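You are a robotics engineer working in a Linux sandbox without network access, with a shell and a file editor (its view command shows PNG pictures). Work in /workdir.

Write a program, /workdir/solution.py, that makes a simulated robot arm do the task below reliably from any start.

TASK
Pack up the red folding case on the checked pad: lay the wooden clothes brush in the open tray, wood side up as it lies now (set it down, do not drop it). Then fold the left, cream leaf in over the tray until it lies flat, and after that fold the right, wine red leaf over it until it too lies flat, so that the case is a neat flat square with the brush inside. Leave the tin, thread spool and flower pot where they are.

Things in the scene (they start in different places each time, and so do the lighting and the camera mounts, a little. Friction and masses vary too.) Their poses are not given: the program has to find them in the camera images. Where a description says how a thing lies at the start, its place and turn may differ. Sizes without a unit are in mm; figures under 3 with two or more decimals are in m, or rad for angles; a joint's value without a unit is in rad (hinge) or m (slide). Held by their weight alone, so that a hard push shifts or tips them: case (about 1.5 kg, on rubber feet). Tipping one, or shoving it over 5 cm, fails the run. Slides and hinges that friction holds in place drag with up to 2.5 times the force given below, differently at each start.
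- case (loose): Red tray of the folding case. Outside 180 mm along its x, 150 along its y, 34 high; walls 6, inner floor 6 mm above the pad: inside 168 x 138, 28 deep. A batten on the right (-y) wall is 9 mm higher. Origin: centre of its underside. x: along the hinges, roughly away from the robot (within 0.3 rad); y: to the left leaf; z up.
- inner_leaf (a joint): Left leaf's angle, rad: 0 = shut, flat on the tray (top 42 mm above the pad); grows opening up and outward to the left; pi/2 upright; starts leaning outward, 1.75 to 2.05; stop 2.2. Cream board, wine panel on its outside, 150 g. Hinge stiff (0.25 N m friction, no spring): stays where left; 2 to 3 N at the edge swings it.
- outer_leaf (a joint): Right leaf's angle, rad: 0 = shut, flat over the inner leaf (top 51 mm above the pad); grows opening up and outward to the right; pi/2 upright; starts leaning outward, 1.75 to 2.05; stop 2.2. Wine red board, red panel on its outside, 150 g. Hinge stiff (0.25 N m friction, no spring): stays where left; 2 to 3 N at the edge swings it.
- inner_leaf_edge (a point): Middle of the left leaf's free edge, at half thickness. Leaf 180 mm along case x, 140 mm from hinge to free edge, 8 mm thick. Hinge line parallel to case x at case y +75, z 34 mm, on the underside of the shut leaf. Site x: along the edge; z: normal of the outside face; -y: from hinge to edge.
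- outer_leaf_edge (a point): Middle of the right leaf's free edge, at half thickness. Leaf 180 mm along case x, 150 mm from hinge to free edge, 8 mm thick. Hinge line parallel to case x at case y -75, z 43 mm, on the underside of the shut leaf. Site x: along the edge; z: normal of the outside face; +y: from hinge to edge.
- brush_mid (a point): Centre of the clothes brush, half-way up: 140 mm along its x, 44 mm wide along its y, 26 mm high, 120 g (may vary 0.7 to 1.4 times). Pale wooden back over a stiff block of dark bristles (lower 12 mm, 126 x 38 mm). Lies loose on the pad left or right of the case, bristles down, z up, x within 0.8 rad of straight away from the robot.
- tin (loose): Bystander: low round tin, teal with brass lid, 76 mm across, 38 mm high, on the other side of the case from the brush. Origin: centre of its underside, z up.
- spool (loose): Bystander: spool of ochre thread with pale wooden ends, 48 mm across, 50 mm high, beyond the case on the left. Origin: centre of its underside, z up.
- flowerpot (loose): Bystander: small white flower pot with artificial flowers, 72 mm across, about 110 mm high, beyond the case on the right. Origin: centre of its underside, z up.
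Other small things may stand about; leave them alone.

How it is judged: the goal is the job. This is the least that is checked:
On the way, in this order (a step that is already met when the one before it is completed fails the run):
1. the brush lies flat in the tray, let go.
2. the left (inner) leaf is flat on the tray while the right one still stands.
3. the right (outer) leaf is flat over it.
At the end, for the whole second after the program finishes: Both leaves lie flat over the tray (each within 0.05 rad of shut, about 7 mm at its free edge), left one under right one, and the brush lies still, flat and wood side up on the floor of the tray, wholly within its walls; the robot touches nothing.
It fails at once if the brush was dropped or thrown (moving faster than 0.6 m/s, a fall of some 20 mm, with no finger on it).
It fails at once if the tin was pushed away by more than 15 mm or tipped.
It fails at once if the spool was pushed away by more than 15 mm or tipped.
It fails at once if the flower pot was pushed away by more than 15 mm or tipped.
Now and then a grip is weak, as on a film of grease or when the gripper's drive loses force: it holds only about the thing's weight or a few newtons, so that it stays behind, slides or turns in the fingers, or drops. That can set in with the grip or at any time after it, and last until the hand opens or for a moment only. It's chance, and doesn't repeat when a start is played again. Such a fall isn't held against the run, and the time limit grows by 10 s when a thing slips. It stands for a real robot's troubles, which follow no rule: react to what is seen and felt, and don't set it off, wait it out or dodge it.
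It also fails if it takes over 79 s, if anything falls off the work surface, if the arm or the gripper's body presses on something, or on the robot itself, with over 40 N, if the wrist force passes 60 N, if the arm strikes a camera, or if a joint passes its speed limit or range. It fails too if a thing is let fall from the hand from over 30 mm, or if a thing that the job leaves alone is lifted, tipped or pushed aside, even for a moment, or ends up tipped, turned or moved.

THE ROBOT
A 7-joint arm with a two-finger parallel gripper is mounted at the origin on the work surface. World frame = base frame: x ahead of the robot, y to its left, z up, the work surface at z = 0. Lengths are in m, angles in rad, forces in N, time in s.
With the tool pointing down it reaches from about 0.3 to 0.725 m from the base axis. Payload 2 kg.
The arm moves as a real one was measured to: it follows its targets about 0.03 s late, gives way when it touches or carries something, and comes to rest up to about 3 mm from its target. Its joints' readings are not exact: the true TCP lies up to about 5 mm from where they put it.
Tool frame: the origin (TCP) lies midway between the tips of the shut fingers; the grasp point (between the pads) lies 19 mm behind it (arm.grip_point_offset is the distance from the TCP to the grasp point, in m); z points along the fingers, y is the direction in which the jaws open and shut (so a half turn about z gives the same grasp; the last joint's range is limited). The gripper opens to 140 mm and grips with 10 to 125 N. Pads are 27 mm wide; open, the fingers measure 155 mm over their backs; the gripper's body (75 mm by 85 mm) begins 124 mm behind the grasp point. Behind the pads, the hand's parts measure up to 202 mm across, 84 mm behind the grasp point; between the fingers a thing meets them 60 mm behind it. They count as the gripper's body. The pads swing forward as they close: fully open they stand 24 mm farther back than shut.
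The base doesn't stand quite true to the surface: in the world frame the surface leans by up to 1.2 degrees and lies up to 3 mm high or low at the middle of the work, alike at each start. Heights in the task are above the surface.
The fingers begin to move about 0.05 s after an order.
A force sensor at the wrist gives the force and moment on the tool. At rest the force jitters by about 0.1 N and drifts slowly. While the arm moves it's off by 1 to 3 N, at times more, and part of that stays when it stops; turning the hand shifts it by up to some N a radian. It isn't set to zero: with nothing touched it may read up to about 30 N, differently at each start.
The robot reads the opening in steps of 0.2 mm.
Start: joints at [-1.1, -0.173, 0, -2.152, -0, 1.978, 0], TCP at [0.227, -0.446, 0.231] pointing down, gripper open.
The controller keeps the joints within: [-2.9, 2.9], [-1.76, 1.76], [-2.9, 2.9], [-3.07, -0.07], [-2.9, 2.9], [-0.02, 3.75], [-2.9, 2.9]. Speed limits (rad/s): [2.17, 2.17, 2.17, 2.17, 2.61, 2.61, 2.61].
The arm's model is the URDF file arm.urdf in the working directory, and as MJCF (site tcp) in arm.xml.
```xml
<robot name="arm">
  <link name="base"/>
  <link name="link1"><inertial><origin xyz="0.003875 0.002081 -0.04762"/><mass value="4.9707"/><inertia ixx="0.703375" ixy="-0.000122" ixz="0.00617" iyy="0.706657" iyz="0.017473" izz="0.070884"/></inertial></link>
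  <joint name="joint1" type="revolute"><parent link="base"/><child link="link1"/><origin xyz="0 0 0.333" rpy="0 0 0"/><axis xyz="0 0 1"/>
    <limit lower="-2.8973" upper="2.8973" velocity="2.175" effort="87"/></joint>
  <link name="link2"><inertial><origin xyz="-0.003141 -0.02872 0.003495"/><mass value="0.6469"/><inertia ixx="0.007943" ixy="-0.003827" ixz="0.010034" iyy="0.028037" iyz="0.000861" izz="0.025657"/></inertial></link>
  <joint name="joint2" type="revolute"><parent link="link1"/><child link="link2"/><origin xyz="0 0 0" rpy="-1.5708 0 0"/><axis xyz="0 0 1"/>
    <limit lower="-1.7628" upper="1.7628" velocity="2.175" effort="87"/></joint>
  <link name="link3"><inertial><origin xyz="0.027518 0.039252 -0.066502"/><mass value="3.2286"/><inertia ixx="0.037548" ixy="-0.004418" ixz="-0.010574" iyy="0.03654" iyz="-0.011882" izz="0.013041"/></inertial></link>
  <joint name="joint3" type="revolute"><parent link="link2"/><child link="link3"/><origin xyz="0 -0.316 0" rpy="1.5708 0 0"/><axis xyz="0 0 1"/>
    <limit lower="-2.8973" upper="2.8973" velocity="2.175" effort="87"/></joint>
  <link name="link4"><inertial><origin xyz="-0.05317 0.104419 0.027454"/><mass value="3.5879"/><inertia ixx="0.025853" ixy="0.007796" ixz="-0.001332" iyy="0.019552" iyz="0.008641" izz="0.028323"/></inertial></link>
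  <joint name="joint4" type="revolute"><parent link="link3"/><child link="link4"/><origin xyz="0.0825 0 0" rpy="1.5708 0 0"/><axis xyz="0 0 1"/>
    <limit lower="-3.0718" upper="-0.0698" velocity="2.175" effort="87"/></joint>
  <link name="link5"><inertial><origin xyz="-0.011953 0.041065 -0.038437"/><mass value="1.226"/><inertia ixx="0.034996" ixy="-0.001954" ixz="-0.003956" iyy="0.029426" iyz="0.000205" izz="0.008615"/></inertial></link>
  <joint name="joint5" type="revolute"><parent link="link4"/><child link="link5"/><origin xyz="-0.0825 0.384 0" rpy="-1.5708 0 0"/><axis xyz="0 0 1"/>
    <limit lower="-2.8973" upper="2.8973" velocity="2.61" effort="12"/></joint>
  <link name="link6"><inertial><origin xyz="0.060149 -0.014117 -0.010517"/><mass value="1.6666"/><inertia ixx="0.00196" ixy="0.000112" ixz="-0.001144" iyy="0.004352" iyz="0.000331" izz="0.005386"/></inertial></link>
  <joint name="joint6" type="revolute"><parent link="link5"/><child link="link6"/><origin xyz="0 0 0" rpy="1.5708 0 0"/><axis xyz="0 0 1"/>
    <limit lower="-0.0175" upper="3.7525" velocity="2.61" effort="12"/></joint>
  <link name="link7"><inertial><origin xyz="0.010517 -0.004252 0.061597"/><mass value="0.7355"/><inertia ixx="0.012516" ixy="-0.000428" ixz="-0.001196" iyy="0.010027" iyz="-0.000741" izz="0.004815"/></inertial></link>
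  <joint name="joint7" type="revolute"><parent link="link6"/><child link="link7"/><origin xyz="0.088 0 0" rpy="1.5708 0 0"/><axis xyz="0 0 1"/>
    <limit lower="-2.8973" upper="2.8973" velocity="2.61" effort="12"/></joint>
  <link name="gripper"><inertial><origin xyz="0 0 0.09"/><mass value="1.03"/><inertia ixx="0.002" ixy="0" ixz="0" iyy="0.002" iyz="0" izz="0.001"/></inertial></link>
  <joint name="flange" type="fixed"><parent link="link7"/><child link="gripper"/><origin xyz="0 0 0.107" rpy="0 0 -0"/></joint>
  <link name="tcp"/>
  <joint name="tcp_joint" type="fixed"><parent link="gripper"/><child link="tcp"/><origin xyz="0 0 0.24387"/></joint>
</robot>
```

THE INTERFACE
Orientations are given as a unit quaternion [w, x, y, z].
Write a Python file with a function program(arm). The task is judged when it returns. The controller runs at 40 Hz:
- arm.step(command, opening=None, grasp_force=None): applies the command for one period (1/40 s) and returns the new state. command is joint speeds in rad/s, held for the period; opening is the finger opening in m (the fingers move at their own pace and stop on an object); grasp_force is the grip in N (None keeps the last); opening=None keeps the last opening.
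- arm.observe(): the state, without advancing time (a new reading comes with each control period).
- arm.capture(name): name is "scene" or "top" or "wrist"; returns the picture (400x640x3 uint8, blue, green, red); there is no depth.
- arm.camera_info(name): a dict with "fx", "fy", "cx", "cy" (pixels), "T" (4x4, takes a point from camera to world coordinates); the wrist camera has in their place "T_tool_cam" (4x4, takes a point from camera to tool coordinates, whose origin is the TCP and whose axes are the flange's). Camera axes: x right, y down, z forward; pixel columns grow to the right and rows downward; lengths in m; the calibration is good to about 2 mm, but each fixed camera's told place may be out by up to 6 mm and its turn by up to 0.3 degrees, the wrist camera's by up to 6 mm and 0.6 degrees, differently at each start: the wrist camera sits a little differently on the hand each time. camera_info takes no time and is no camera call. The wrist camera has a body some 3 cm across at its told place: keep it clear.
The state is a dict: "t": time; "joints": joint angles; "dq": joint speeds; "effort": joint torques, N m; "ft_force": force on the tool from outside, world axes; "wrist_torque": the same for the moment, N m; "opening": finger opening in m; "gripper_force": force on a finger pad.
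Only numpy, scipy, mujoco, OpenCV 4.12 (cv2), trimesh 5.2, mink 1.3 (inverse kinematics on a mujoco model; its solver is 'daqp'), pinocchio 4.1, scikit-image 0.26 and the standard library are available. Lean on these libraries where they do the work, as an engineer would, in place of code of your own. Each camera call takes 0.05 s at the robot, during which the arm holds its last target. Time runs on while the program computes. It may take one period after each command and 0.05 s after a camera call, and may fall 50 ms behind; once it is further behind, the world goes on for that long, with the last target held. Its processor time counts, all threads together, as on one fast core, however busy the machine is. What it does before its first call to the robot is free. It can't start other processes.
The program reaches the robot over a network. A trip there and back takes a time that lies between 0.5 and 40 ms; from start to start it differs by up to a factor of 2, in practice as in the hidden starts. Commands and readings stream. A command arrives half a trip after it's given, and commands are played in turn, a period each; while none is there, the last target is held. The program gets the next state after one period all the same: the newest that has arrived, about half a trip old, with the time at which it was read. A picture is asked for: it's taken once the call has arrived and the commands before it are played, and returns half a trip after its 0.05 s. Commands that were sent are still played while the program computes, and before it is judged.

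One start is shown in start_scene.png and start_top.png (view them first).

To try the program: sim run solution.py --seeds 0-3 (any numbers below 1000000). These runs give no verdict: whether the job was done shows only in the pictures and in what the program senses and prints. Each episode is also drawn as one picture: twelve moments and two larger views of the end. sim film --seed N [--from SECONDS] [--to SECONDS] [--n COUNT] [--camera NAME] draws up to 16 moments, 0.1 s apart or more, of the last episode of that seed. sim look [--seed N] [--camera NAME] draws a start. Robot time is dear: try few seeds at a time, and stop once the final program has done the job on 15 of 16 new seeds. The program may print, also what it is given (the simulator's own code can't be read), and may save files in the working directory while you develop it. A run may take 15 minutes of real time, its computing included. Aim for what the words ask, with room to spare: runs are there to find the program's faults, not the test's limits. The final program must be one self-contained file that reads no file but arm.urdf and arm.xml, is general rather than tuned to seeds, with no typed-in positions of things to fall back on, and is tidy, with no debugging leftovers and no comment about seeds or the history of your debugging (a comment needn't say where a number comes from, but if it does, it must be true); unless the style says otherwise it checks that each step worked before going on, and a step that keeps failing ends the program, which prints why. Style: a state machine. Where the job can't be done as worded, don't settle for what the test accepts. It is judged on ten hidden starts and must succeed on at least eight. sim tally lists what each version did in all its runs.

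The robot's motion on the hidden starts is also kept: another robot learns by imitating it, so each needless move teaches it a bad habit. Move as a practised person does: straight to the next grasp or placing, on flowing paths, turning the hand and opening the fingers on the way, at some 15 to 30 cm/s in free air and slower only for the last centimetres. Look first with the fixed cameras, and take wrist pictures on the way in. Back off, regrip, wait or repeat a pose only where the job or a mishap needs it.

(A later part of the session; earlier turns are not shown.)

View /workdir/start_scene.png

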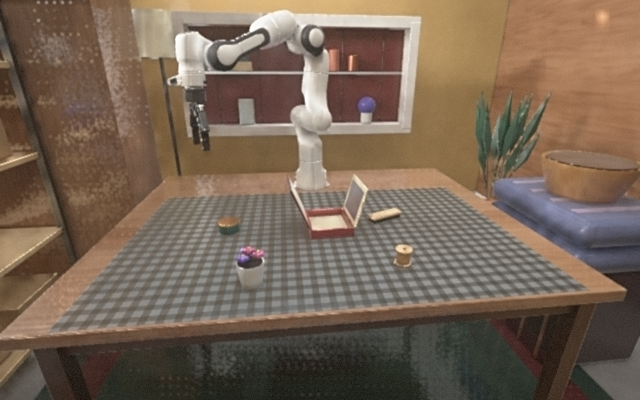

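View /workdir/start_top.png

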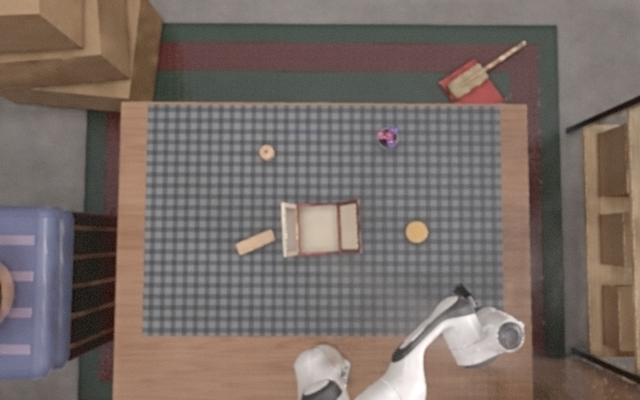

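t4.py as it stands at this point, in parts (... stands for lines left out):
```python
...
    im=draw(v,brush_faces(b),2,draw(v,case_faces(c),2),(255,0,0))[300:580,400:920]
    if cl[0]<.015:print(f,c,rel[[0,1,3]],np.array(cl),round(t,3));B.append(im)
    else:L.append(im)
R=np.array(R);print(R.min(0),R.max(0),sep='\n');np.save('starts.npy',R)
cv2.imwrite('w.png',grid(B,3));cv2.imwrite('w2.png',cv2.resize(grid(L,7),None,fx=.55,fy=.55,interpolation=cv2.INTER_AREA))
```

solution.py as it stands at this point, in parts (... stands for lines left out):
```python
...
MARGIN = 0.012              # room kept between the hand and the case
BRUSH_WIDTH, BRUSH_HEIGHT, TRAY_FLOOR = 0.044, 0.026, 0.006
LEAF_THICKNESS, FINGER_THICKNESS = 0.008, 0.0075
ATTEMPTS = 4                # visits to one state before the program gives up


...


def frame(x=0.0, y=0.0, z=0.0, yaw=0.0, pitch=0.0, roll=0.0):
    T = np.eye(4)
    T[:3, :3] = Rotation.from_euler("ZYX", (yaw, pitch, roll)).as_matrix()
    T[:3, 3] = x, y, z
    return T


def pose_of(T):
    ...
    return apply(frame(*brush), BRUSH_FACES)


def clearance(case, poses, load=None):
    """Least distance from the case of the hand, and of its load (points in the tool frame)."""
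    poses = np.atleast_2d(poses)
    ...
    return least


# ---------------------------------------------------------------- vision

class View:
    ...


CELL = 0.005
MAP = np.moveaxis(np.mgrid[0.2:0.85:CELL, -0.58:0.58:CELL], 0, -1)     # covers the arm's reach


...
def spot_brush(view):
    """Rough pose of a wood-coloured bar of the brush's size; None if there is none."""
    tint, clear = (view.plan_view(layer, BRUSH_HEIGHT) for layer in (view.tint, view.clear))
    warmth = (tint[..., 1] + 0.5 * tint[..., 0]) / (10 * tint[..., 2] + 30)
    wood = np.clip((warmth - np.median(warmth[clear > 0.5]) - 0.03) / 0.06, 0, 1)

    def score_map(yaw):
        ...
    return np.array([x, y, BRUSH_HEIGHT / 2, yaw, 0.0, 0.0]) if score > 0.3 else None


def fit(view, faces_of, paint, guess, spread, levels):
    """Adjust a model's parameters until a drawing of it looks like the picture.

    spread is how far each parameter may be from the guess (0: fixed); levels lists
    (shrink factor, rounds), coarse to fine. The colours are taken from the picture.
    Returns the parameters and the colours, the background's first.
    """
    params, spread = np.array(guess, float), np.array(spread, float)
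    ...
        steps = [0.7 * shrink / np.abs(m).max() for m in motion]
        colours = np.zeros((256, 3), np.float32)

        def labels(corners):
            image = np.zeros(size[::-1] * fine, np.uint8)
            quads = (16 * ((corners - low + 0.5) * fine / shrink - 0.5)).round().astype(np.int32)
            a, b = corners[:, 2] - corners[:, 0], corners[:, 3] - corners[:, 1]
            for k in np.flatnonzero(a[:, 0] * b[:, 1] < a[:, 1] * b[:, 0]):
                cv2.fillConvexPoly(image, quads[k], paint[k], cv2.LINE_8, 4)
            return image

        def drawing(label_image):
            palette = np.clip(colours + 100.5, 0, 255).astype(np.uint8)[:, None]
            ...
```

```bash
cd /workdir; python - <<'E'
s=open('solution.py').read()
s=s.replace('''    warmth = (tint[..., 1] + 0.5 * tint[..., 0]) / (10 * tint[..., 2] + 30)
''','''    warmth = (tint[..., 1] + 0.5 * tint[..., 0]) / np.clip(10 * tint[..., 2], 150, 400)
''')
s=s.replace('''    T = np.eye(4)
    T[:3, :3] = Rotation.from_euler("ZYX", (yaw, pitch, roll)).as_matrix()
    T[:3, 3] = x, y, z
    return T
''','''    T = np.eye(4)
    T[:3, :3] = Rotation.from_euler("ZYX", (yaw, pitch, roll)).as_matrix()
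    T[:3, 3] = x, y, z
    return T
''')
a=s.index('def clearance(');b=s.index('# ---------------------------------------------------------------- vision')
s=s[:a]+'''def wrist_distance(poses):
    """Distance from the shoulder to the wrist: the elbow is straight at 0.719."""
    poses = np.atleast_2d(poses)
    back = Rotation.from_euler("ZYX", poses[:, 3:6]).apply(UP)
    arm = poses[:, :3] + 0.351 * back - 0.333 * UP
    along = np.einsum("ij,ij->i", arm, back)
    return np.hypot(along, np.linalg.norm(arm - along[:, None] * back, axis=1) - 0.088)


def clearance(solids, poses, load=None):
    """Least distance of the hand, and of its load, from boxes given as (frame, faces)."""
    poses = np.atleast_2d(poses)
    turns = Rotation.from_euler("ZYX", poses[:, 3:6]).as_matrix()
    cloud = []
    for pose, turn in zip(poses, turns):
        points = hand_points(10 * round(100 * pose[6] + 0.2) if load is None else 44) * (1, -1, -1)
        if load is not None:
            points = np.vstack([points, apply(load, BRUSH_POINTS)])
        cloud.append(points @ turn.T + pose[:3])
    cloud = np.concatenate(cloud)
    least = 0.03
    for T, faces in solids:
        near = cloud[cloud[:, 2] < apply(T, faces)[..., 2].max() + least]
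        local = (near - T[:3, 3]) @ T[:3, :3]
        gap = local - np.clip(local, faces.min((0, 1)), faces.max((0, 1)))
        least = min(least, np.sqrt(np.einsum("ij,ij->i", gap, gap).min(initial=1.0)))
    return least


'''+s[b:]
s=s.replace('''def fit(view, faces_of, paint, guess, spread, levels):''','''def spot_flowers(view):
    """Place of the purple and pink flowers, the only tall bystander; None if there are none."""
    tint = view.plan_view(view.tint, 0.1)
    purple = cv2.blur(np.clip(0.5 * tint[..., 0] - tint[..., 1], 0, 30), (13, 13))
    return MAP.reshape(-1, 2)[purple.argmax()] if purple.max() > 6 else None


def fit(view, faces_of, paint, guess, spread, levels, backdrop=None):''')
s=s.replace('''(shrink factor, rounds), coarse to fine. The colours are taken from the picture.
''','''(shrink factor, rounds), coarse to fine; backdrop is a case that stands behind the model.
    The colours are taken from the picture.
''')
s=s.replace('''        def labels(corners):
            image = np.zeros(size[::-1] * fine, np.uint8)
''','''        def stamp(image, corners, numbers):
''').replace('''quads[k], paint[k], cv2.LINE_8, 4)
            return image
''','''quads[k], numbers[k], cv2.LINE_8, 4)
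            return image

        blank = np.zeros(size[::-1] * fine, np.uint8)
        if backdrop is not None:
            stamp(blank, view.project(case_faces(backdrop)), [10 + n for n in CASE_PAINT])

        def labels(corners):
            return stamp(blank.copy(), corners, paint)
''')
s=s.replace("0.2:0.85:CELL","0.2:0.95:CELL").replace("# covers the arm's reach","# the ground that is searched")
s=s.replace('''ATTEMPTS = 4 ''','''REACH = 0.685               # shoulder to wrist, with the elbow still well bent
ATTEMPTS = 4 ''')
s+='''

# ---------------------------------------------------------------- motion

METRIC = np.array([1, 1, 1, 0.2, 0.3, 0.3, 0.2])    # path length per unit of each pose entry
JOINT_SPEEDS = 0.8 * np.array([2.17] * 4 + [2.61] * 3)


@dataclass
class Leg:
    """A straight move to a hand pose; the corner there is rounded over the given length."""
    pose: np.ndarray
    speed: float = FAST
    rounding: float = 0.02


def curve(start, legs, spacing):
    """Poses along the legs, about spacing apart, and the speed allowed at each."""
    corners = np.array([start] + [leg.pose for leg in legs])
    sides = np.diff(corners, axis=0)
    lengths = np.linalg.norm(sides * METRIC, axis=1) + 1e-9
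    cuts = np.array([0.0] + [leg.rounding for leg in legs[:-1]] + [0.0])
    cuts[1:-1] = np.minimum(cuts[1:-1], np.minimum(lengths[:-1], lengths[1:]))
    share = np.minimum(1, lengths / (cuts[:-1] + cuts[1:] + 1e-9))
    poses, speeds = [corners[:1]], [[legs[0].speed]]
    for k, leg in enumerate(legs):
        corner = corners[k + 1]
        before = corner - sides[k] / lengths[k] * cuts[k + 1] * share[k]
        count = int(np.ceil(np.linalg.norm((before - poses[-1][-1]) * METRIC) / spacing - 1e-3))
        if count:
            poses.append(np.linspace(poses[-1][-1], before, count + 1)[1:])
            speeds.append([leg.speed] * count)
        if k + 1 < len(legs):
            after = corner + sides[k + 1] / lengths[k + 1] * cuts[k + 1] * share[k + 1]
            u = np.linspace(0, 1, int(cuts[k + 1] * (share[k] + share[k + 1]) / spacing) + 2)[1:, None]
            poses.append((1 - u) ** 2 * before + 2 * u * (1 - u) * corner + u ** 2 * after)
            speeds.append(np.where(u[:, 0] < 0.5, leg.speed, legs[k + 1].speed))
    return np.concatenate(poses), np.concatenate(speeds)


def trajectory(start, legs, start_speed, end_speed):
    """One pose and speed per control period, slowed for bends, stops and a stretched elbow."""
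    poses, speeds = curve(start, legs, 0.002)
    keep = np.r_[True, np.linalg.norm(np.diff(poses, axis=0) * METRIC, axis=1) > 1e-6]
    poses, speeds = poses[keep], speeds[keep]
    if len(poses) < 3:
        return [(legs[-1].pose, 0.0)]
    moves = np.diff(poses, axis=0) * METRIC
    ds = np.linalg.norm(moves, axis=1)
    bend = np.linalg.norm(np.diff(moves / ds[:, None], axis=0), axis=1) / np.maximum(ds[1:], ds[:-1])
    speeds[1:-1] = np.minimum(speeds[1:-1], np.sqrt(1.2 * ACCELERATION / (bend + 1e-6)))
    elbow = np.arccos(np.clip((wrist_distance(poses) ** 2 - 0.261) / 0.2566, -1, 0.95))
    speeds[1:] = np.minimum(speeds[1:], 1.3 * ds / (abs(np.diff(elbow)) + 1e-9))
    speeds[0], speeds[-1] = start_speed, end_speed
    for k in range(len(ds)):
        speeds[k + 1] = min(speeds[k + 1], np.sqrt(speeds[k] ** 2 + 2 * ACCELERATION * ds[k]))
    for k in reversed(range(len(ds))):
        speeds[k] = min(speeds[k], np.sqrt(speeds[k + 1] ** 2 + 2 * ACCELERATION * ds[k]))
    times = np.r_[0, np.cumsum(2 * ds / (speeds[1:] + speeds[:-1]))]
    ticks = np.linspace(0, times[-1], int(np.ceil(times[-1] / DT)) + 1)[1:]
    return zip(np.transpose([np.interp(ticks, times, entry) for entry in poses.T]),
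               np.interp(ticks, times, speeds))


class Mishap(Exception):
    """A step did not go as planned."""


class Robot:
    """Streams smoothed hand poses to the arm, and keeps what it senses."""

    def __init__(self, arm):
        self.arm = arm
        model = mujoco.MjModel.from_xml_path("arm.xml")
        self.target, self.measured = mink.Configuration(model), mink.Configuration(model)
        self.tasks = [mink.FrameTask("tcp", "site", position_cost=1.0, orientation_cost=0.3),
                      mink.PostureTask(model, cost=[0, 0, 0.02, 0, 0, 0, 0])]
        self.tasks[1].set_target(np.zeros(7))
        self.limits = [mink.ConfigurationLimit(model, min_distance_from_limits=0.05)]
        self.state = arm.observe()
        self.target.update(self.state["joints"])
        self.recent = deque([np.r_[pose_of(self.hand()), self.state["opening"]]] * 5, 5)
        self.forces = deque([self.state["ft_force"]] * 40, 40)
        self.speed = 0.0
        self.mount = np.array(arm.camera_info("wrist")["T_tool_cam"])

    @property
    def pose(self):
        """The last hand pose asked for."""
        return self.recent[-1]

    def hand(self, joints=None):
        """The hand's frame according to the joint readings."""
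        self.measured.update(self.state["joints"] if joints is None else joints)
        return self.measured.get_transform_frame_to_world("tcp", "site").as_matrix() @ FLIP

    def force(self, count=2):
        return np.mean(list(self.forces)[-count:], axis=0)

    def step(self, pose):
        self.recent.append(pose)
        smooth = np.mean(self.recent, axis=0)
        self.tasks[0].set_target(mink.SE3.from_matrix(frame(*smooth[:6]) @ FLIP))
        before = self.target.q
        for _ in range(2):
            self.target.integrate_inplace(
                mink.solve_ik(self.target, self.tasks, DT, "daqp", 1e-5, limits=self.limits), DT)
        speeds = (self.target.q - before) / DT
        periods = max(1, int(np.ceil(np.max(abs(speeds) / JOINT_SPEEDS))))
        for _ in range(periods):
            self.state = self.arm.step(speeds / periods, float(pose[6]), GRIP_FORCE)
            self.forces.append(self.state["ft_force"])

    def follow(self, legs, end_speed=0.0, until=None):
        """Move along the legs; returns True if until() ended the move early."""
        calm = self.force(4)
        for pose, self.speed in trajectory(self.pose, legs, self.speed, end_speed):
            self.step(pose)
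            if np.linalg.norm(self.force() - calm) > KNOCK_FORCE:
                self.halt()
                raise Mishap("the hand ran into something")
            if until and until():
                return True
        return False

    def halt(self):
        """Stop at once: for contacts at low speed."""
        self.recent.extend([np.r_[np.mean(self.recent, axis=0)[:6], self.pose[6]]] * 5)
        self.speed = 0.0

    def brake(self):
        """Come to rest smoothly along the present direction."""
        velocity = np.r_[(self.recent[-1] - self.recent[-2])[:6], 0]
        for share in np.linspace(1, 0, int(self.speed / (2 * ACCELERATION * DT)) + 2)[1:]:
            self.step(self.pose + share * velocity)
        self.speed = 0.0

    def work_fingers(self, opening, done, periods=40):
        """Hold still and move the fingers until done(state); returns whether it came to that."""
        for _ in range(periods):
            self.step(np.r_[self.pose[:6], opening])
            if done(self.state):
                return True
        return False

    def fixed_view(self, name):
        info = self.arm.camera_info(name)
        return View(self.arm.capture(name), info, np.array(info["T"]))

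    def wrist_view(self):
        """A wrist picture with the fingers masked out, and the hand's frame when it was taken."""
        image = self.arm.capture("wrist")
        earlier, self.state = self.state, self.arm.observe()
        hand = self.hand(0.5 * (earlier["joints"] + self.state["joints"]))
        view = View(image, self.arm.camera_info("wrist"), hand @ FLIP @ self.mount)
        view.ignore(apply(hand @ FLIP, finger_faces(self.state["opening"])))
        return view, hand

    def calibrate_wrist_camera(self):
        view = View(self.arm.capture("wrist"), self.arm.camera_info("wrist"), self.mount)
        self.mount[:3, 3] += mount_error(view, self.state["opening"])


# ---------------------------------------------------------------- planning

@dataclass
class Stance:
    """A hand pose among the things, and the direction in which the hand reaches and leaves it."""
    pose: np.ndarray
    way_up: np.ndarray

    def at_height(self, z, opening=None):
        pose = shifted(self.pose, self.way_up * max(z - self.pose[2], 0))
        return pose if opening is None else np.r_[pose[:6], opening]


class World:
    """What is known about the things, and the moves that follow from it."""

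    def __init__(self, case, brush, flowers):
        self.case, self.brush, self.flowers = case, brush, flowers

    def solids(self):
        solids = [(leaf.frame(self.case), faces) for leaf, faces in zip(LEAVES, LEAF_FACES)]
        solids += [(frame(*self.case[:4]), rim) for rim in RIMS]
        if self.flowers is not None:
            solids.append((frame(*self.flowers), box((-42, 42), (-42, 42), (0, 120))))
        return solids

    def brush_in_case(self):
        return pose_of(np.linalg.inv(frame(*self.case[:4])) @ frame(*self.brush))

    def nearest_leaf(self):
        return INNER if self.brush_in_case()[1] > 0 else OUTER

    def grasp(self, margin):
        """The most upright grasp across the brush's middle that has room, or None.

        Beside a leaning leaf the hand tilts away from it, mainly about the axis of its jaws.
        """
        solids, brush = self.solids(), frame(*self.brush)
        outward = frame(*self.case[:4])[:3, 1] * self.nearest_leaf().side
        away = -np.sign(outward @ brush[:3, 1])
        tilts = product(np.arange(-4, 5) * 0.12, (0, 0.06, 0.12))
        for pitch, roll in sorted(tilts, key=lambda tilt: abs(tilt[0]) + 4.5 * tilt[1]):
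            depth = 0.013 - 0.011 * abs(pitch) - 0.025 * roll
            hand = brush @ frame(z=0.006, pitch=pitch - self.brush[4], roll=away * roll) @ frame(z=-depth)
            pose = np.r_[pose_of(hand), APPROACH_OPENING]
            load = np.linalg.inv(hand) @ brush
            if clearance(solids, pose) < margin:
                continue
            for slope in (0.0, 0.25, 0.5):
                stance = Stance(pose, UP + slope * outward)
                column = [stance.at_height(z) for z in np.arange(0.02, 0.23, 0.02)]
                ends = column[-1], self.placing(load, search=False).at_height(0.2)
                if (wrist_distance(ends).max() < REACH + 0.012 and clearance(solids, column) >= margin
                        and clearance(solids, column, load) >= 0.7 * margin):
                    return stance
        return None

    def placing(self, load, search=True):
        """The hand that lays its load flat and lengthwise in the tray, as near the middle as has room."""
        def stance(y):
            hand = frame(*self.case[:4]) @ frame(0, y, TRAY_FLOOR + BRUSH_HEIGHT / 2) @ np.linalg.inv(load)
            return Stance(np.r_[pose_of(hand), GRIP_OPENING], UP)

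        def room(y):
            column = [stance(y).at_height(z, RELEASE_OPENING) for z in (0.0, 0.05, 0.1)]
            return min(clearance(self.solids()[:2], column), 1.5 * MARGIN) - 0.1 * abs(y)

        if not search or room(0.0) >= 1.5 * MARGIN:
            return stance(0.0)
        return stance(max(np.arange(-4, 5) * 0.006, key=room))

    def route(self, start, goal, load=None):
        """The shortest of a family of arches from one stance to another that has room."""
        solids = self.solids()
        margin = min(1.5 * MARGIN, clearance(solids, [start.pose, goal.pose], load) - 0.002)
        floor = max(0.09, start.pose[2], goal.pose[2] + 0.02)
        arches = []
        for height, rounding in product([floor] + [z for z in (0.19, 0.215, 0.24, 0.27) if z > floor],
                                        (0.16, 0.1, 0.05)):
            rise = max(0.03, min(rounding, height - max(start.pose[2], 0.045)))
            legs = [Leg(start.at_height(height, goal.pose[6] if load is None else None), FAST, rise),
                    Leg(goal.at_height(height), FAST, rounding), Leg(goal.pose)]
            poses = curve(start.pose, legs, 0.02)[0]
            arches.append((np.linalg.norm(np.diff(poses[:, :3], axis=0), axis=1).sum(), legs, poses))
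        best = (-1.0, None)
        for _, legs, poses in sorted(arches, key=lambda arch: arch[0]):
            room = clearance(solids, poses[poses[:, 2] < 0.24], load) if poses[:, 2].min() < 0.24 else 1.0
            if room >= margin:
                return legs
            best = max(best, (room, legs), key=lambda option: option[0])
        return best[1]

    def stroke(self, leaf, end_angle):
        """Hand poses that swing a leaf inward with the shut fingertips, from just outside its edge."""
        radius, start_angle = leaf.length - 0.024, self.case[leaf.index]
        tilt = np.array([np.sin(leaf.lean), np.cos(leaf.lean)])     # (outward, up), along the fingers
        back = np.array([tilt[1], -tilt[0]])

        def on_outside(angle, r):
            return (r * np.array([-np.cos(angle), np.sin(angle)])
                    + LEAF_THICKNESS * np.array([np.sin(angle), np.cos(angle)]))

        square = min(np.pi / 2 + leaf.lean, start_angle)     # from here on the tip bears on the face
        first = on_outside(start_angle, leaf.length) - 0.024 * tilt
        if start_angle < 1.3:
            first, back_off = on_outside(start_angle, radius), np.array([0.0, 0.02])
        else:
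            back_off = 0.018 * back
        angles = np.linspace(square - 0.1, end_angle, int(abs(square - end_angle) / 0.15) + 2)
        tips = [first + back_off] + [on_outside(angle, radius) for angle in angles]
        for pitch in -np.arange(0, 0.45, 0.04):             # lean towards the base if the leaf is far
            along = 0.15 * pitch
            poses = [np.r_[pose_of(frame(*self.case[:4]) @ frame(
                along, leaf.side * (0.075 + u), leaf.hinge + v - 0.0135 * np.sin(pitch),
                pitch=pitch, roll=-leaf.side * leaf.lean)), 0.0]
                for u, v in tips + FINGER_THICKNESS * back]
            if wrist_distance(shifted(poses[0], 0.07 * UP))[0] < REACH:
                break
        return poses


# ---------------------------------------------------------------- the job

class Failure(Exception):
    """The job cannot be finished."""


class Job:
    """The state machine: each state does one step, checks it and returns the next state."""

    def __init__(self, arm):
        self.robot = Robot(arm)
        self.world = None
        self.grasp = None       # stance at the brush
        self.load = None        # frame of the held brush in the hand's frame
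        self.way_up = UP        # how the hand gets out of where it is

    def run(self):
        visits, state = Counter(), self.survey
        while state:
            visits[state] += 1
            if visits[state] > ATTEMPTS:
                raise Failure(f"step '{state.__name__}' keeps failing")
            self.report(state.__name__)
            state = state()

    def report(self, text):
        print(f"{self.robot.state['t']:5.1f} s  {text}")

    def here(self):
        return Stance(self.robot.pose, self.way_up)

    def brush_lost(self):
        return self.robot.state["opening"] < BRUSH_WIDTH - 0.009

    def survey(self):
        """Find everything in the top camera."""
        view = self.robot.fixed_view("top")
        case = spot_case(view)
        if case is None:
            self.report("no case in sight")
            return self.survey
        case, _ = fit(view, case_faces, CASE_PAINT, case, (0.02, 0.02, 0, 0.1, 0.2, 0.2), ((2, 4), (1, 5)))
        view.ignore(case_faces(case), 1)
        brush = spot_brush(view)
        if brush is None:
            self.report("no brush in sight")
            return self.survey
        brush, _ = fit(view, brush_faces, BRUSH_PAINT, brush, (0.02, 0.02, 0, 0.2, 0, 0), ((1, 5),))
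        self.world = World(case, brush, spot_flowers(view))
        self.robot.calibrate_wrist_camera()
        return self.approach

    def approach(self):
        """Go to above the brush, and measure it with the wrist camera."""
        robot, world = self.robot, self.world
        grasp = world.grasp(MARGIN)
        if grasp is None:
            return self.raise_leaf
        above = Stance(grasp.at_height(0.13), grasp.way_up)
        robot.follow(world.route(self.here(), above), LOOK)
        self.way_up = grasp.way_up
        view, _ = robot.wrist_view()
        view.ignore(case_faces(world.case), 12)
        brush, colours = fit(view, brush_faces, BRUSH_PAINT, world.brush,
                             (0.03, 0.03, 0.01, 0.2, 0, 0), ((6, 4), (3, 3), (2, 3)))
        # What the top camera got wrong about the brush's place, it got wrong about the case's too.
        world.case[:2] += brush[:2] - world.brush[:2]
        moved = frame(*brush) @ np.linalg.inv(frame(*world.brush)) @ frame(*grasp.pose[:6])
        self.grasp = Stance(np.r_[pose_of(moved), APPROACH_OPENING], grasp.way_up)
        world.brush = brush
        return self.pick

    def raise_leaf(self):
        raise Failure("no room")

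    def pick(self):
        """Go down round the brush and close on it."""
        robot, grasp = self.robot, self.grasp
        over = shifted(grasp.pose, 0.028 * UP)
        robot.follow([Leg(shifted(over, 0.03 * grasp.way_up)), Leg(over), Leg(grasp.pose, NEAR)])
        robot.work_fingers(GRIP_OPENING, lambda state: state["gripper_force"] > 0.6 * GRIP_FORCE)
        if abs(robot.state["opening"] - BRUSH_WIDTH) > 0.005:
            raise Failure("missed")
        self.load = np.linalg.inv(robot.hand()) @ frame(*self.world.brush)
        self.load[1, 3] = 0.0
        return self.carry

    def carry(self):
        """Take the brush to above the tray; measure the tray, and how the brush sits in the hand."""
        robot, world = self.robot, self.world
        above = Stance(world.placing(self.load).at_height(0.13), UP)
        if robot.follow(world.route(self.here(), above, self.load), LOOK, self.brush_lost):
            robot.brake()
            raise Failure("lost")
        self.way_up = UP
        view, hand = robot.wrist_view()

        def held_faces(pose):
            return apply(hand, brush_faces(pose))

        held, colours = fit(view, held_faces, BRUSH_PAINT, pose_of(self.load),
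                            (0.02, 0.003, 0.01, 0, 0.3, 0), ((8, 3), (4, 3)), world.case)
        view.ignore(held_faces(held), 6)
        world.case, _ = fit(view, case_faces, CASE_PAINT, world.case,
                            (0.01, 0.01, 0.005, 0.05, 0.05, 0.05), ((6, 3), (4, 3)))
        self.load = frame(*held)
        return self.place

    def place(self):
        """Lower the brush until it bears on the tray's floor, let go, and see that it lies well."""
        robot, world = self.robot, self.world
        goal = world.placing(self.load).pose
        robot.follow([Leg(shifted(goal, 0.05 * UP)), Leg(shifted(goal, 0.016 * UP), FAST, 0.003),
                      Leg(shifted(goal, 0.008 * UP), 2 * TOUCH)], TOUCH, self.brush_lost)
        free = robot.force(4)[2]
        touched = robot.follow([Leg(shifted(goal, -0.012 * UP), TOUCH)], 0.0,
                               lambda: robot.force()[2] - free > 5.0)
        robot.halt()
        self.report(f"touch {touched} {robot.hand()[2, 3] - goal[2]:.4f}")
        robot.work_fingers(RELEASE_OPENING, lambda state: state["opening"] > RELEASE_OPENING - 0.006)
        view, hand = robot.wrist_view()
        world.brush, colours = fit(view, brush_faces, BRUSH_PAINT, pose_of(hand @ self.load),
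                                   (0.02, 0.02, 0.01, 0.2, 0.2, 0), ((8, 3), (4, 3)), world.case)
        self.report(f"lies {world.brush_in_case().round(4)}")
        return self.fold_left

    def fold(self, leaf):
        """Swing a leaf down until it bears; returns whether it does so lying flat."""
        robot, world = self.robot, self.world
        stroke, flat = world.stroke(leaf, 0.1), world.stroke(leaf, 0.0)[-1]
        way_up = UP + np.tan(leaf.lean) * leaf.side * frame(*world.case[:4])[:3, 1]
        clear = Leg(self.here().at_height(robot.pose[2] + 0.03))
        legs = [clear] + world.route(Stance(clear.pose, self.way_up), Stance(stroke[0], way_up))
        robot.follow(legs + [Leg(pose, FOLD) for pose in stroke[1:]], TOUCH)
        self.way_up = way_up
        swinging = robot.force(4)[2]
        touched = robot.follow([Leg(shifted(flat, -0.012 * UP), TOUCH)], 0.0,
                               lambda: robot.force()[2] - swinging > 8.0)
        robot.halt()
        self.report(f"touch {touched} {robot.hand()[2, 3] - flat[2]:.4f}")
        world.case[leaf.index] = 0.0
        return True

    def fold_left(self):
        return self.fold_right if self.fold(INNER) else None

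    def fold_right(self):
        return self.withdraw if self.fold(OUTER) else None

    def withdraw(self):
        robot = self.robot
        robot.follow([Leg(self.here().at_height(robot.pose[2] + 0.08))])
        robot.work_fingers(0.0, lambda state: False, 4)
        robot.fixed_view("scene"), robot.wrist_view()
        return None


def program(arm):
    try:
        Job(arm).run()
    except (Failure, Mishap) as reason:
        print(f"Stopped: {reason}.")
'''
open('solution.py','w').write(s)
E
cat > rec_tail.py <<'E'


# ---- development recorder
import pickle, hashlib, time, traceback
_program, _fit = program, fit
REC = dict(steps=[], pics=[], fits=[], slow=[])
def fit(view, faces_of, *a, **k):
    t=time.process_time(); r=_fit(view, faces_of, *a, **k)
    REC['fits'].append(dict(pic=len(REC['pics'])-1,T=view.T,faces=faces_of(r[0]),guess=np.array(a[1]),p=r[0].copy(),col=r[1][:9].copy(),dt=time.process_time()-t,clear=view.clear>.5)); return r
class Rec:
    def __init__(s,arm): s.a=arm
    def __getattr__(s,n): return getattr(s.a,n)
    def step(s,c,o=None,f=None):
        st=s.a.step(c,o,f); REC['steps'].append((np.array(c),o,st)); return st
    def capture(s,n):
        b=s.a.observe(); im=s.a.capture(n); REC['pics'].append(dict(name=n,im=im,info=s.a.camera_info(n),before=b,after=s.a.observe())); return im
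def program(arm):
    try: _program(Rec(arm))
    except Exception: traceback.print_exc(file=__import__('sys').stdout)
    finally:
        h=hashlib.md5(REC['pics'][0]['im'].tobytes()).hexdigest()[:6]
        pickle.dump(REC,open(f'data/r_{h}.pkl','wb')); print('rec',h)
E
cat > t5.py <<'E'
# offline kinematic run of the planner over the collected starts
from dev import *
import solution as S,sys
R=np.load('starts.npy')
class Arm:
    def __init__(s): s.q=np.array([-1.1,-.173,0,-2.152,0,1.978,0]);s.t=0;s.o=.14;s.log=[]
    def observe(s): return dict(t=s.t,joints=s.q.copy(),ft_force=np.zeros(3),opening=s.o,gripper_force=0)
    def camera_info(s,n): return dict(T_tool_cam=np.eye(4))
    def step(s,c,o,f): s.q=s.q+c*DT;s.t+=DT;s.o=o;s.log.append((c,s.q.copy()));return s.observe()
ims=[]
for i,r in enumerate(R):
    arm=Arm();rb=Robot(arm);w=World(r[:6].copy(),r[6:].copy(),None);T=[]
    def tm(f,*a):
        t=time.process_time();x=f(*a);T.append(time.process_time()-t);return x
    g=tm(w.grasp,MARGIN)
    if g is None: print(i,'NO GRASP',w.brush_in_case());continue
    err=[];P=[]
    def go(legs,load=None,chk=True):
        p0=rb.pose;rb.follow(legs);err.append(np.linalg.norm(rb.hand()[:3,3]-np.mean(rb.recent,0)[:3]))
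        p=curve(p0,legs,.01)[0];P.append(p)
        return clearance(w.solids(),p,load),wrist_distance(p).max()
    a=go(tm(w.route,Stance(rb.pose,UP),Stance(g.at_height(.13),g.way_up))+[Leg(g.pose)])
    load=np.linalg.inv(frame(*g.pose[:6]))@frame(*w.brush);pl=tm(w.placing,load)
    b=go(tm(w.route,g,Stance(pl.at_height(.13),UP),load)+[Leg(pl.at_height(.03))],load)
    out=[a,b];up=UP
    for leaf in LEAVES:
        st=tm(w.stroke,leaf,0.);wu=UP+np.tan(leaf.lean)*leaf.side*frame(*w.case[:4])[:3,1]
        out.append(go(tm(w.route,Stance(rb.pose,up),Stance(st[0],wu))));up=wu
        w.case[leaf.index]=-1.5;out.append(go([Leg(p,FOLD) for p in st[1:]]));w.case[leaf.index]=0
    c=np.array([l[0] for l in arm.log]);q=np.array([l[1] for l in arm.log]);out=np.array(out)
    if i<12 or abs(g.pose[4:6]).max()>.01 or out[:,1].max()>.685 or out[:,0].min()<.012:
        print(i,'t%.1f'%arm.t,'tilt',g.pose[4:6].round(2),'clr',(out[:,0]*1e3).round(),'reach %.3f'%out[:,1].max(),'v %.2f'%abs(c).max(),'q7 %.1f'%abs(q[:,6]).max(),'err %.4f'%max(err),'ms',(np.array(T)*1e3).round())
    if i<12:
        im=np.full((260,600,3),255,np.uint8);inv=np.linalg.inv(frame(*r[:4]));f=lambda p:(np.c_[300-apply(inv,p)[:,1]*700,250-p[:,2]*700]).astype(np.int32)
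        for F in case_faces(r[:6]):cv2.polylines(im,[f(F)],True,(0,0,0))
        for p,col in zip(P,[(255,0,0),(0,0,255),(0,160,0),(0,160,0),(200,0,200),(200,0,200)]):cv2.polylines(im,[f(p[:,:3])],False,col,1,cv2.LINE_AA)
        ims.append(im)
cv2.imwrite('w.png',grid(ims,3))
E
OMP_NUM_THREADS=1 python t5.py
```

View /workdir/w.png

```text
0 t13.6 tilt [0. 0.] clr [30. 14. 17. 28.  0.  9.] reach 0.644 v 0.84 q7 1.3 err 0.0000 ms [ 8.  9.  3.  9.  1. 15.  1.  3.]
1 t14.3 tilt [0. 0.] clr [30. 14. 17. 28.  0.  9.] reach 0.627 v 0.91 q7 0.7 err 0.0000 ms [ 2.  3.  1. 15.  1.  7.  1.  3.]
2 t13.3 tilt [0. 0.] clr [30. 14. 17. 28.  0.  9.] reach 0.488 v 0.99 q7 1.0 err 0.0000 ms [ 2.  3.  1. 12.  1.  8.  1.  3.]
3 t11.6 tilt [0. 0.] clr [30. 14. 17. 28.  0.  9.] reach 0.619 v 0.81 q7 0.5 err 0.0000 ms [ 2.  2.  1. 14.  1.  7.  1.  3.]
4 t12.8 tilt [0. 0.] clr [30. 14. 17. 28.  0.  9.] reach 0.630 v 1.26 q7 1.3 err 0.0000 ms [ 3.  3.  1. 17.  1.  8.  1.  3.]
5 t12.8 tilt [0. 0.] clr [30. 14. 17. 28.  0.  9.] reach 0.572 v 0.87 q7 0.8 err 0.0000 ms [ 2.  3.  1. 12.  1.  8.  1.  3.]
6 t13.6 tilt [0. 0.] clr [30. 14. 17. 28.  0.  9.] reach 0.595 v 1.08 q7 1.5 err 0.0000 ms [2. 3. 1. 9. 1. 7. 1. 3.]
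7 t11.6 tilt [0. 0.] clr [30. 14. 17. 28.  0.  9.] reach 0.501 v 0.92 q7 1.1 err 0.0000 ms [ 2.  2.  1. 15.  1.  8.  1.  3.]
8 t11.6 tilt [0. 0.] clr [30. 14. 17. 28.  0.  9.] reach 0.546 v 0.89 q7 1.0 err 0.0000 ms [ 2.  2.  1. 13.  1.  8.  1.  3.]
9 t14.2 tilt [0. 0.] clr [30. 14. 17. 28.  0.  9.] reach 0.665 v 1.03 q7 0.6 err 0.0000 ms [ 2.  3.  1. 15.  1.  8.  1.  3.]
10 t14.0 tilt [0. 0.] clr [30. 14. 17. 28.  0.  9.] reach 0.583 v 0.82 q7 0.4 err 0.0000 ms [ 3.  3.  1. 14.  1.  9.  1.  3.]
11 t11.4 tilt [0. 0.] clr [30. 14. 17. 28.  0.  9.] reach 0.640 v 0.77 q7 0.5 err 0.0000 ms [ 2.  2.  1. 14.  1.  7.  1.  3.]
12 t12.2 tilt [0. 0.] clr [30. 14. 17. 28.  0.  9.] reach 0.657 v 1.10 q7 0.9 err 0.0000 ms [ 2.  3.  1. 14.  1.  8.  1.  3.]
13 t14.1 tilt [0. 0.] clr [30. 14. 17. 28.  0.  9.] reach 0.620 v 0.74 q7 0.5 err 0.0000 ms [ 2.  3.  1. 14.  1.  8.  1.  3.]
14 t13.2 tilt [0. 0.] clr [30. 14. 16. 28.  0.  9.] reach 0.593 v 1.06 q7 1.0 err 0.0000 ms [2. 3. 1. 9. 1. 7. 1. 3.]
15 t12.0 tilt [0. 0.] clr [30. 14. 17. 28.  0.  9.] reach 0.650 v 0.86 q7 0.8 err 0.0000 ms [ 2.  2.  1. 15.  1.  8.  1.  3.]
16 t13.3 tilt [0. 0.] clr [30. 14. 17. 28.  0.  9.] reach 0.658 v 0.89 q7 0.7 err 0.0000 ms [ 2.  3.  1. 11.  1.  8.  2.  3.]
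17 t13.2 tilt [0. 0.] clr [30. 14. 17. 28.  0.  9.] reach 0.573 v 0.79 q7 0.4 err 0.0000 ms [ 3.  3.  1. 13.  1.  8.  1.  3.]
18 t12.7 tilt [0. 0.] clr [30. 14. 17. 28.  0.  9.] reach 0.646 v 0.91 q7 1.3 err 0.0000 ms [ 2.  2.  1. 15.  1.  8.  1.  3.]
19 t14.9 tilt [0. 0.] clr [30. 14. 17. 28.  0.  9.] reach 0.556 v 0.92 q7 0.6 err 0.0000 ms [ 2.  3.  1. 11.  1.  7.  1.  3.]
20 t11.9 tilt [0. 0.] clr [30. 14. 17. 28.  0.  9.] reach 0.514 v 0.91 q7 0.7 err 0.0000 ms [ 3.  3.  1. 14.  1.  8.  1.  3.]
21 t13.3 tilt [0. 0.] clr [30. 14. 17. 28.  0.  9.] reach 0.512 v 1.07 q7 1.2 err 0.0000 ms [ 2.  3.  1. 14.  1.  9.  1.  3.]
22 t13.3 tilt [0. 0.] clr [30. 14. 16. 28.  0.  9.] reach 0.674 v 0.71 q7 0.5 err 0.0000 ms [2. 3. 1. 9. 2. 7. 1. 3.]
23 t12.7 tilt [0. 0.] clr [30. 14. 17. 28.  0.  9.] reach 0.664 v 1.23 q7 1.3 err 0.0000 ms [ 2.  2.  1. 18.  3.  8.  1.  3.]
24 t12.5 tilt [0. 0.] clr [30. 14. 16. 28.  0.  9.] reach 0.650 v 0.74 q7 0.8 err 0.0000 ms [ 2.  2.  1. 14.  1.  7.  1.  3.]
25 t11.8 tilt [0. 0.] clr [30. 14. 17. 28.  0.  9.] reach 0.672 v 1.02 q7 0.6 err 0.0000 ms [ 2.  3.  1. 13.  1.  8.  1.  3.]
26 t12.0 tilt [0. 0.] clr [30. 14. 17. 28.  0.  9.] reach 0.631 v 0.80 q7 0.5 err 0.0000 ms [ 2.  2.  1. 19.  1.  9.  1.  3.]
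27 t13.7 tilt [0. 0.] clr [30. 14. 17. 28.  0.  9.] reach 0.528 v 1.07 q7 1.2 err 0.0000 ms [ 3.  3.  1. 15.  1.  9.  1.  3.]
28 t11.9 tilt [0. 0.] clr [30. 14. 16. 28.  0.  9.] reach 0.677 v 0.71 q7 0.5 err 0.0000 ms [ 3.  2.  1. 15.  3.  7.  1.  3.]
29 t13.4 tilt [0. 0.] clr [30. 14. 17. 28.  0.  9.] reach 0.572 v 1.08 q7 1.0 err 0.0000 ms [2. 3. 1. 9. 1. 7. 1. 3.]
30 t13.4 tilt [0. 0.] clr [30. 14. 16. 28.  0.  9.] reach 0.534 v 1.10 q7 1.6 err 0.0000 ms [2. 3. 1. 9. 1. 7. 1. 3.]
31 t12.7 tilt [0. 0.] clr [30. 14. 17. 28.  0.  9.] reach 0.586 v 1.26 q7 1.4 err 0.0000 ms [ 2.  3.  1. 16.  1.  7.  1.  3.]
32 t12.2 tilt [0. 0.] clr [30. 14. 17. 28.  0.  9.] reach 0.618 v 0.72 q7 0.3 err 0.0000 ms [ 2.  2.  1. 15.  1.  7.  1.  3.]
33 t12.0 tilt [0. 0.] clr [30. 14. 17. 28.  0.  9.] reach 0.650 v 0.73 q7 0.5 err 0.0000 ms [ 2.  3.  1. 13.  1.  8.  1.  3.]
34 t12.0 tilt [0. 0.] clr [30. 14. 17. 28.  0.  9.] reach 0.557 v 0.80 q7 0.4 err 0.0000 ms [ 3.  2.  1. 14.  1.  8.  1.  3.]
35 t12.9 tilt [0. 0.] clr [30. 14. 17. 28.  0.  9.] reach 0.643 v 0.83 q7 0.5 err 0.0000 ms [ 2.  3.  1. 11.  1.  8.  1.  3.]
36 t12.3 tilt [0. 0.] clr [30. 14. 17. 28.  0.  9.] reach 0.573 v 1.04 q7 1.2 err 0.0000 ms [ 2.  2.  1. 12.  1.  7.  1.  3.]
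37 t12.0 tilt [0. 0.] clr [30. 14. 17. 28.  0.  9.] reach 0.653 v 0.70 q7 1.0 err 0.0000 ms [ 2.  2.  1. 19.  1.  8.  3.  3.]
38 t13.3 tilt [-0.24 -0.  ] clr [16. 14. 17. 28.  0.  9.] reach 0.518 v 1.14 q7 0.9 err 0.0000 ms [ 4.  3.  1. 10.  1.  7.  1.  3.]
39 t13.6 tilt [0. 0.] clr [30. 14. 17. 28.  0.  9.] reach 0.675 v 0.74 q7 0.5 err 0.0000 ms [2. 3. 1. 9. 2. 7. 1. 3.]
40 t13.4 tilt [0. 0.] clr [30. 14. 17. 28.  0.  9.] reach 0.665 v 0.98 q7 0.6 err 0.0000 ms [ 2.  3.  1. 11.  1.  7.  1.  3.]
41 t13.6 tilt [0. 0.] clr [30. 14. 16. 28.  0.  9.] reach 0.608 v 0.97 q7 0.8 err 0.0000 ms [ 2.  3.  1. 13.  1.  7.  1.  3.]
42 t12.2 tilt [0. 0.] clr [28. 14. 17. 28.  0.  9.] reach 0.572 v 0.88 q7 0.6 err 0.0000 ms [ 2.  2.  1. 17.  1.  7.  1.  3.]
43 t13.4 tilt [0. 0.] clr [30. 14. 16. 28.  0.  9.] reach 0.525 v 0.87 q7 0.9 err 0.0000 ms [2. 3. 1. 8. 1. 7. 1. 3.]
44 t11.0 tilt [0. 0.] clr [30. 14. 17. 28.  0.  9.] reach 0.596 v 0.80 q7 0.4 err 0.0000 ms [ 2.  2.  1. 12.  1.  8.  1.  3.]
45 t13.0 tilt [0. 0.] clr [30. 14. 17. 28.  0.  9.] reach 0.595 v 1.25 q7 1.6 err 0.0000 ms [ 3.  3.  1. 19.  1.  8.  1.  3.]
46 t12.1 tilt [0. 0.] clr [30. 14. 17. 28.  0.  9.] reach 0.592 v 0.86 q7 0.6 err 0.0000 ms [ 3.  2.  1. 13.  1.  7.  1.  3.]
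47 t14.0 tilt [0. 0.] clr [30. 14. 16. 28.  0.  9.] reach 0.589 v 1.08 q7 1.6 err 0.0000 ms [ 2.  3.  1. 10.  1.  7.  1.  3.]
48 t13.1 tilt [0. 0.] clr [30. 14. 17. 28.  0.  9.] reach 0.553 v 0.85 q7 0.5 err 0.0000 ms [ 2.  3.  1. 12.  1. 10.  1.  3.]
49 t13.5 tilt [0. 0.] clr [30. 14. 17. 28.  0.  9.] reach 0.583 v 0.94 q7 0.9 err 0.0000 ms [ 2.  3.  1. 14.  1.  8.  1.  3.]
50 t13.5 tilt [0. 0.] clr [30. 14. 16. 28.  0.  9.] reach 0.622 v 0.80 q7 0.8 err 0.0000 ms [ 3.  3.  1. 10.  1.  7.  1.  3.]
51 t11.9 tilt [0. 0.] clr [30. 14. 17. 28.  0.  9.] reach 0.590 v 0.84 q7 0.9 err 0.0000 ms [ 2.  2.  1. 13.  1.  8.  1.  3.]
52 t13.5 tilt [0. 0.] clr [30. 14. 17. 28.  0.  9.] reach 0.493 v 0.95 q7 0.5 err 0.0000 ms [ 3.  3.  1. 12.  1.  8.  1.  3.]
53 t11.9 tilt [0. 0.] clr [30. 14. 17. 28.  0.  9.] reach 0.517 v 0.89 q7 0.5 err 0.0000 ms [ 2.  2.  1. 14.  1.  8.  1.  3.]
54 t12.1 tilt [0. 0.] clr [30. 14. 17. 28.  0.  9.] reach 0.674 v 1.21 q7 0.7 err 0.0000 ms [ 2.  2.  1. 14.  1.  7.  1.  3.]
55 t13.6 tilt [0. 0.] clr [30. 14. 17. 28.  0.  9.] reach 0.481 v 0.93 q7 1.1 err 0.0000 ms [ 2.  3.  1. 14.  1.  8.  1.  3.]
56 t11.8 tilt [0. 0.] clr [29. 14. 17. 28.  0.  9.] reach 0.577 v 1.02 q7 0.6 err 0.0000 ms [ 2.  2.  1. 19.  1.  9.  1.  3.]
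57 t12.3 tilt [0. 0.] clr [30. 14. 17. 28.  0.  9.] reach 0.668 v 1.09 q7 0.6 err 0.0000 ms [ 3.  2.  1. 14.  1.  8.  1.  3.]
58 t14.1 tilt [0. 0.] clr [30. 14. 16. 28.  0.  9.] reach 0.660 v 0.81 q7 0.5 err 0.0000 ms [ 3.  3.  1. 12.  3.  8.  1.  3.]
59 t11.9 tilt [0. 0.] clr [30. 14. 17. 28.  0.  9.] reach 0.644 v 0.75 q7 0.5 err 0.0000 ms [ 3.  2.  1. 14.  1.  7.  1.  3.]
60 t12.1 tilt [0. 0.] clr [30. 14. 17. 28.  0.  9.] reach 0.676 v 0.66 q7 0.5 err 0.0000 ms [ 3.  2.  1. 16.  2.  8.  1.  3.]
61 t12.1 tilt [0. 0.] clr [30. 14. 17. 28.  0.  9.] reach 0.597 v 0.99 q7 0.7 err 0.0000 ms [ 3.  2.  1. 14.  2. 10.  1.  3.]
62 t11.4 tilt [0. 0.] clr [30. 14. 17. 28.  0.  9.] reach 0.526 v 0.88 q7 0.8 err 0.0000 ms [ 2.  2.  1. 16.  1.  8.  1.  3.]
63 t14.6 tilt [0. 0.] clr [30. 14. 17. 28.  0.  9.] reach 0.663 v 0.75 q7 0.5 err 0.0000 ms [ 2.  3.  1. 16.  1.  8.  3.  3.]
64 t13.6 tilt [0. 0.] clr [30. 14. 17. 28.  0.  9.] reach 0.593 v 0.87 q7 0.6 err 0.0000 ms [ 2.  3.  1. 10.  1.  7.  1.  3.]
65 t12.6 tilt [0. 0.] clr [12. 12. 17. 28.  0.  9.] reach 0.503 v 1.40 q7 1.7 err 0.0000 ms [ 4.  3.  1. 17.  1.  7.  1.  3.]
66 t11.7 tilt [0. 0.] clr [30. 14. 17. 28.  0.  9.] reach 0.652 v 1.00 q7 0.7 err 0.0000 ms [ 2.  2.  1. 15.  1.  8.  1.  3.]
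67 t13.3 tilt [0. 0.] clr [30. 14. 17. 28.  0.  9.] reach 0.587 v 0.81 q7 0.6 err 0.0000 ms [ 2.  3.  1. 13.  1.  8.  1.  3.]
68 t12.8 tilt [0. 0.] clr [30. 14. 17. 28.  0.  9.] reach 0.512 v 1.03 q7 0.9 err 0.0000 ms [ 3.  3.  1. 12.  1.  8.  1.  3.]
69 t13.3 tilt [0. 0.] clr [30. 14. 17. 28.  0.  9.] reach 0.632 v 0.72 q7 0.5 err 0.0000 ms [ 3.  3.  1. 13.  1.  9.  1.  3.]
70 t14.5 tilt [0. 0.] clr [30. 14. 16. 28.  0.  9.] reach 0.560 v 0.90 q7 0.6 err 0.0000 ms [ 3.  3.  1. 10.  1.  7.  1.  3.]
71 t12.1 tilt [0. 0.] clr [30. 14. 17. 28.  0.  9.] reach 0.586 v 0.90 q7 1.1 err 0.0000 ms [ 2.  2.  1. 15.  1.  8.  1.  3.]
72 t12.7 tilt [0. 0.] clr [30. 14. 17. 28.  0.  9.] reach 0.647 v 1.13 q7 1.5 err 0.0000 ms [ 2.  3.  1. 15.  1.  8.  1.  3.]
73 t13.0 tilt [ 0.24 -0.06] clr [12. 14. 17. 28.  0.  9.] reach 0.643 v 1.02 q7 0.6 err 0.0000 ms [ 7.  3.  1. 11.  1.  7.  1.  3.]
74 t11.5 tilt [0. 0.] clr [30. 14. 17. 28.  0.  9.] reach 0.561 v 0.93 q7 0.7 err 0.0000 ms [ 3.  2.  1. 13.  1.  8.  1.  3.]
75 t12.4 tilt [0. 0.] clr [30. 14. 17. 28.  0.  9.] reach 0.556 v 0.91 q7 1.2 err 0.0000 ms [ 2.  2.  1. 13.  1.  6.  1.  3.]
76 t13.6 tilt [0. 0.] clr [30. 14. 17. 28.  0.  9.] reach 0.647 v 0.93 q7 0.3 err 0.0000 ms [ 2.  3.  1. 12.  1.  8.  1.  3.]
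77 t14.2 tilt [0. 0.] clr [30. 14. 17. 28.  0.  9.] reach 0.660 v 1.05 q7 0.8 err 0.0000 ms [ 2.  3.  1. 14.  1.  8.  1.  3.]
78 t12.4 tilt [0. 0.] clr [30. 14. 16. 28.  0.  9.] reach 0.654 v 1.16 q7 1.4 err 0.0000 ms [ 2.  2.  1. 15.  1.  7.  1.  3.]
```

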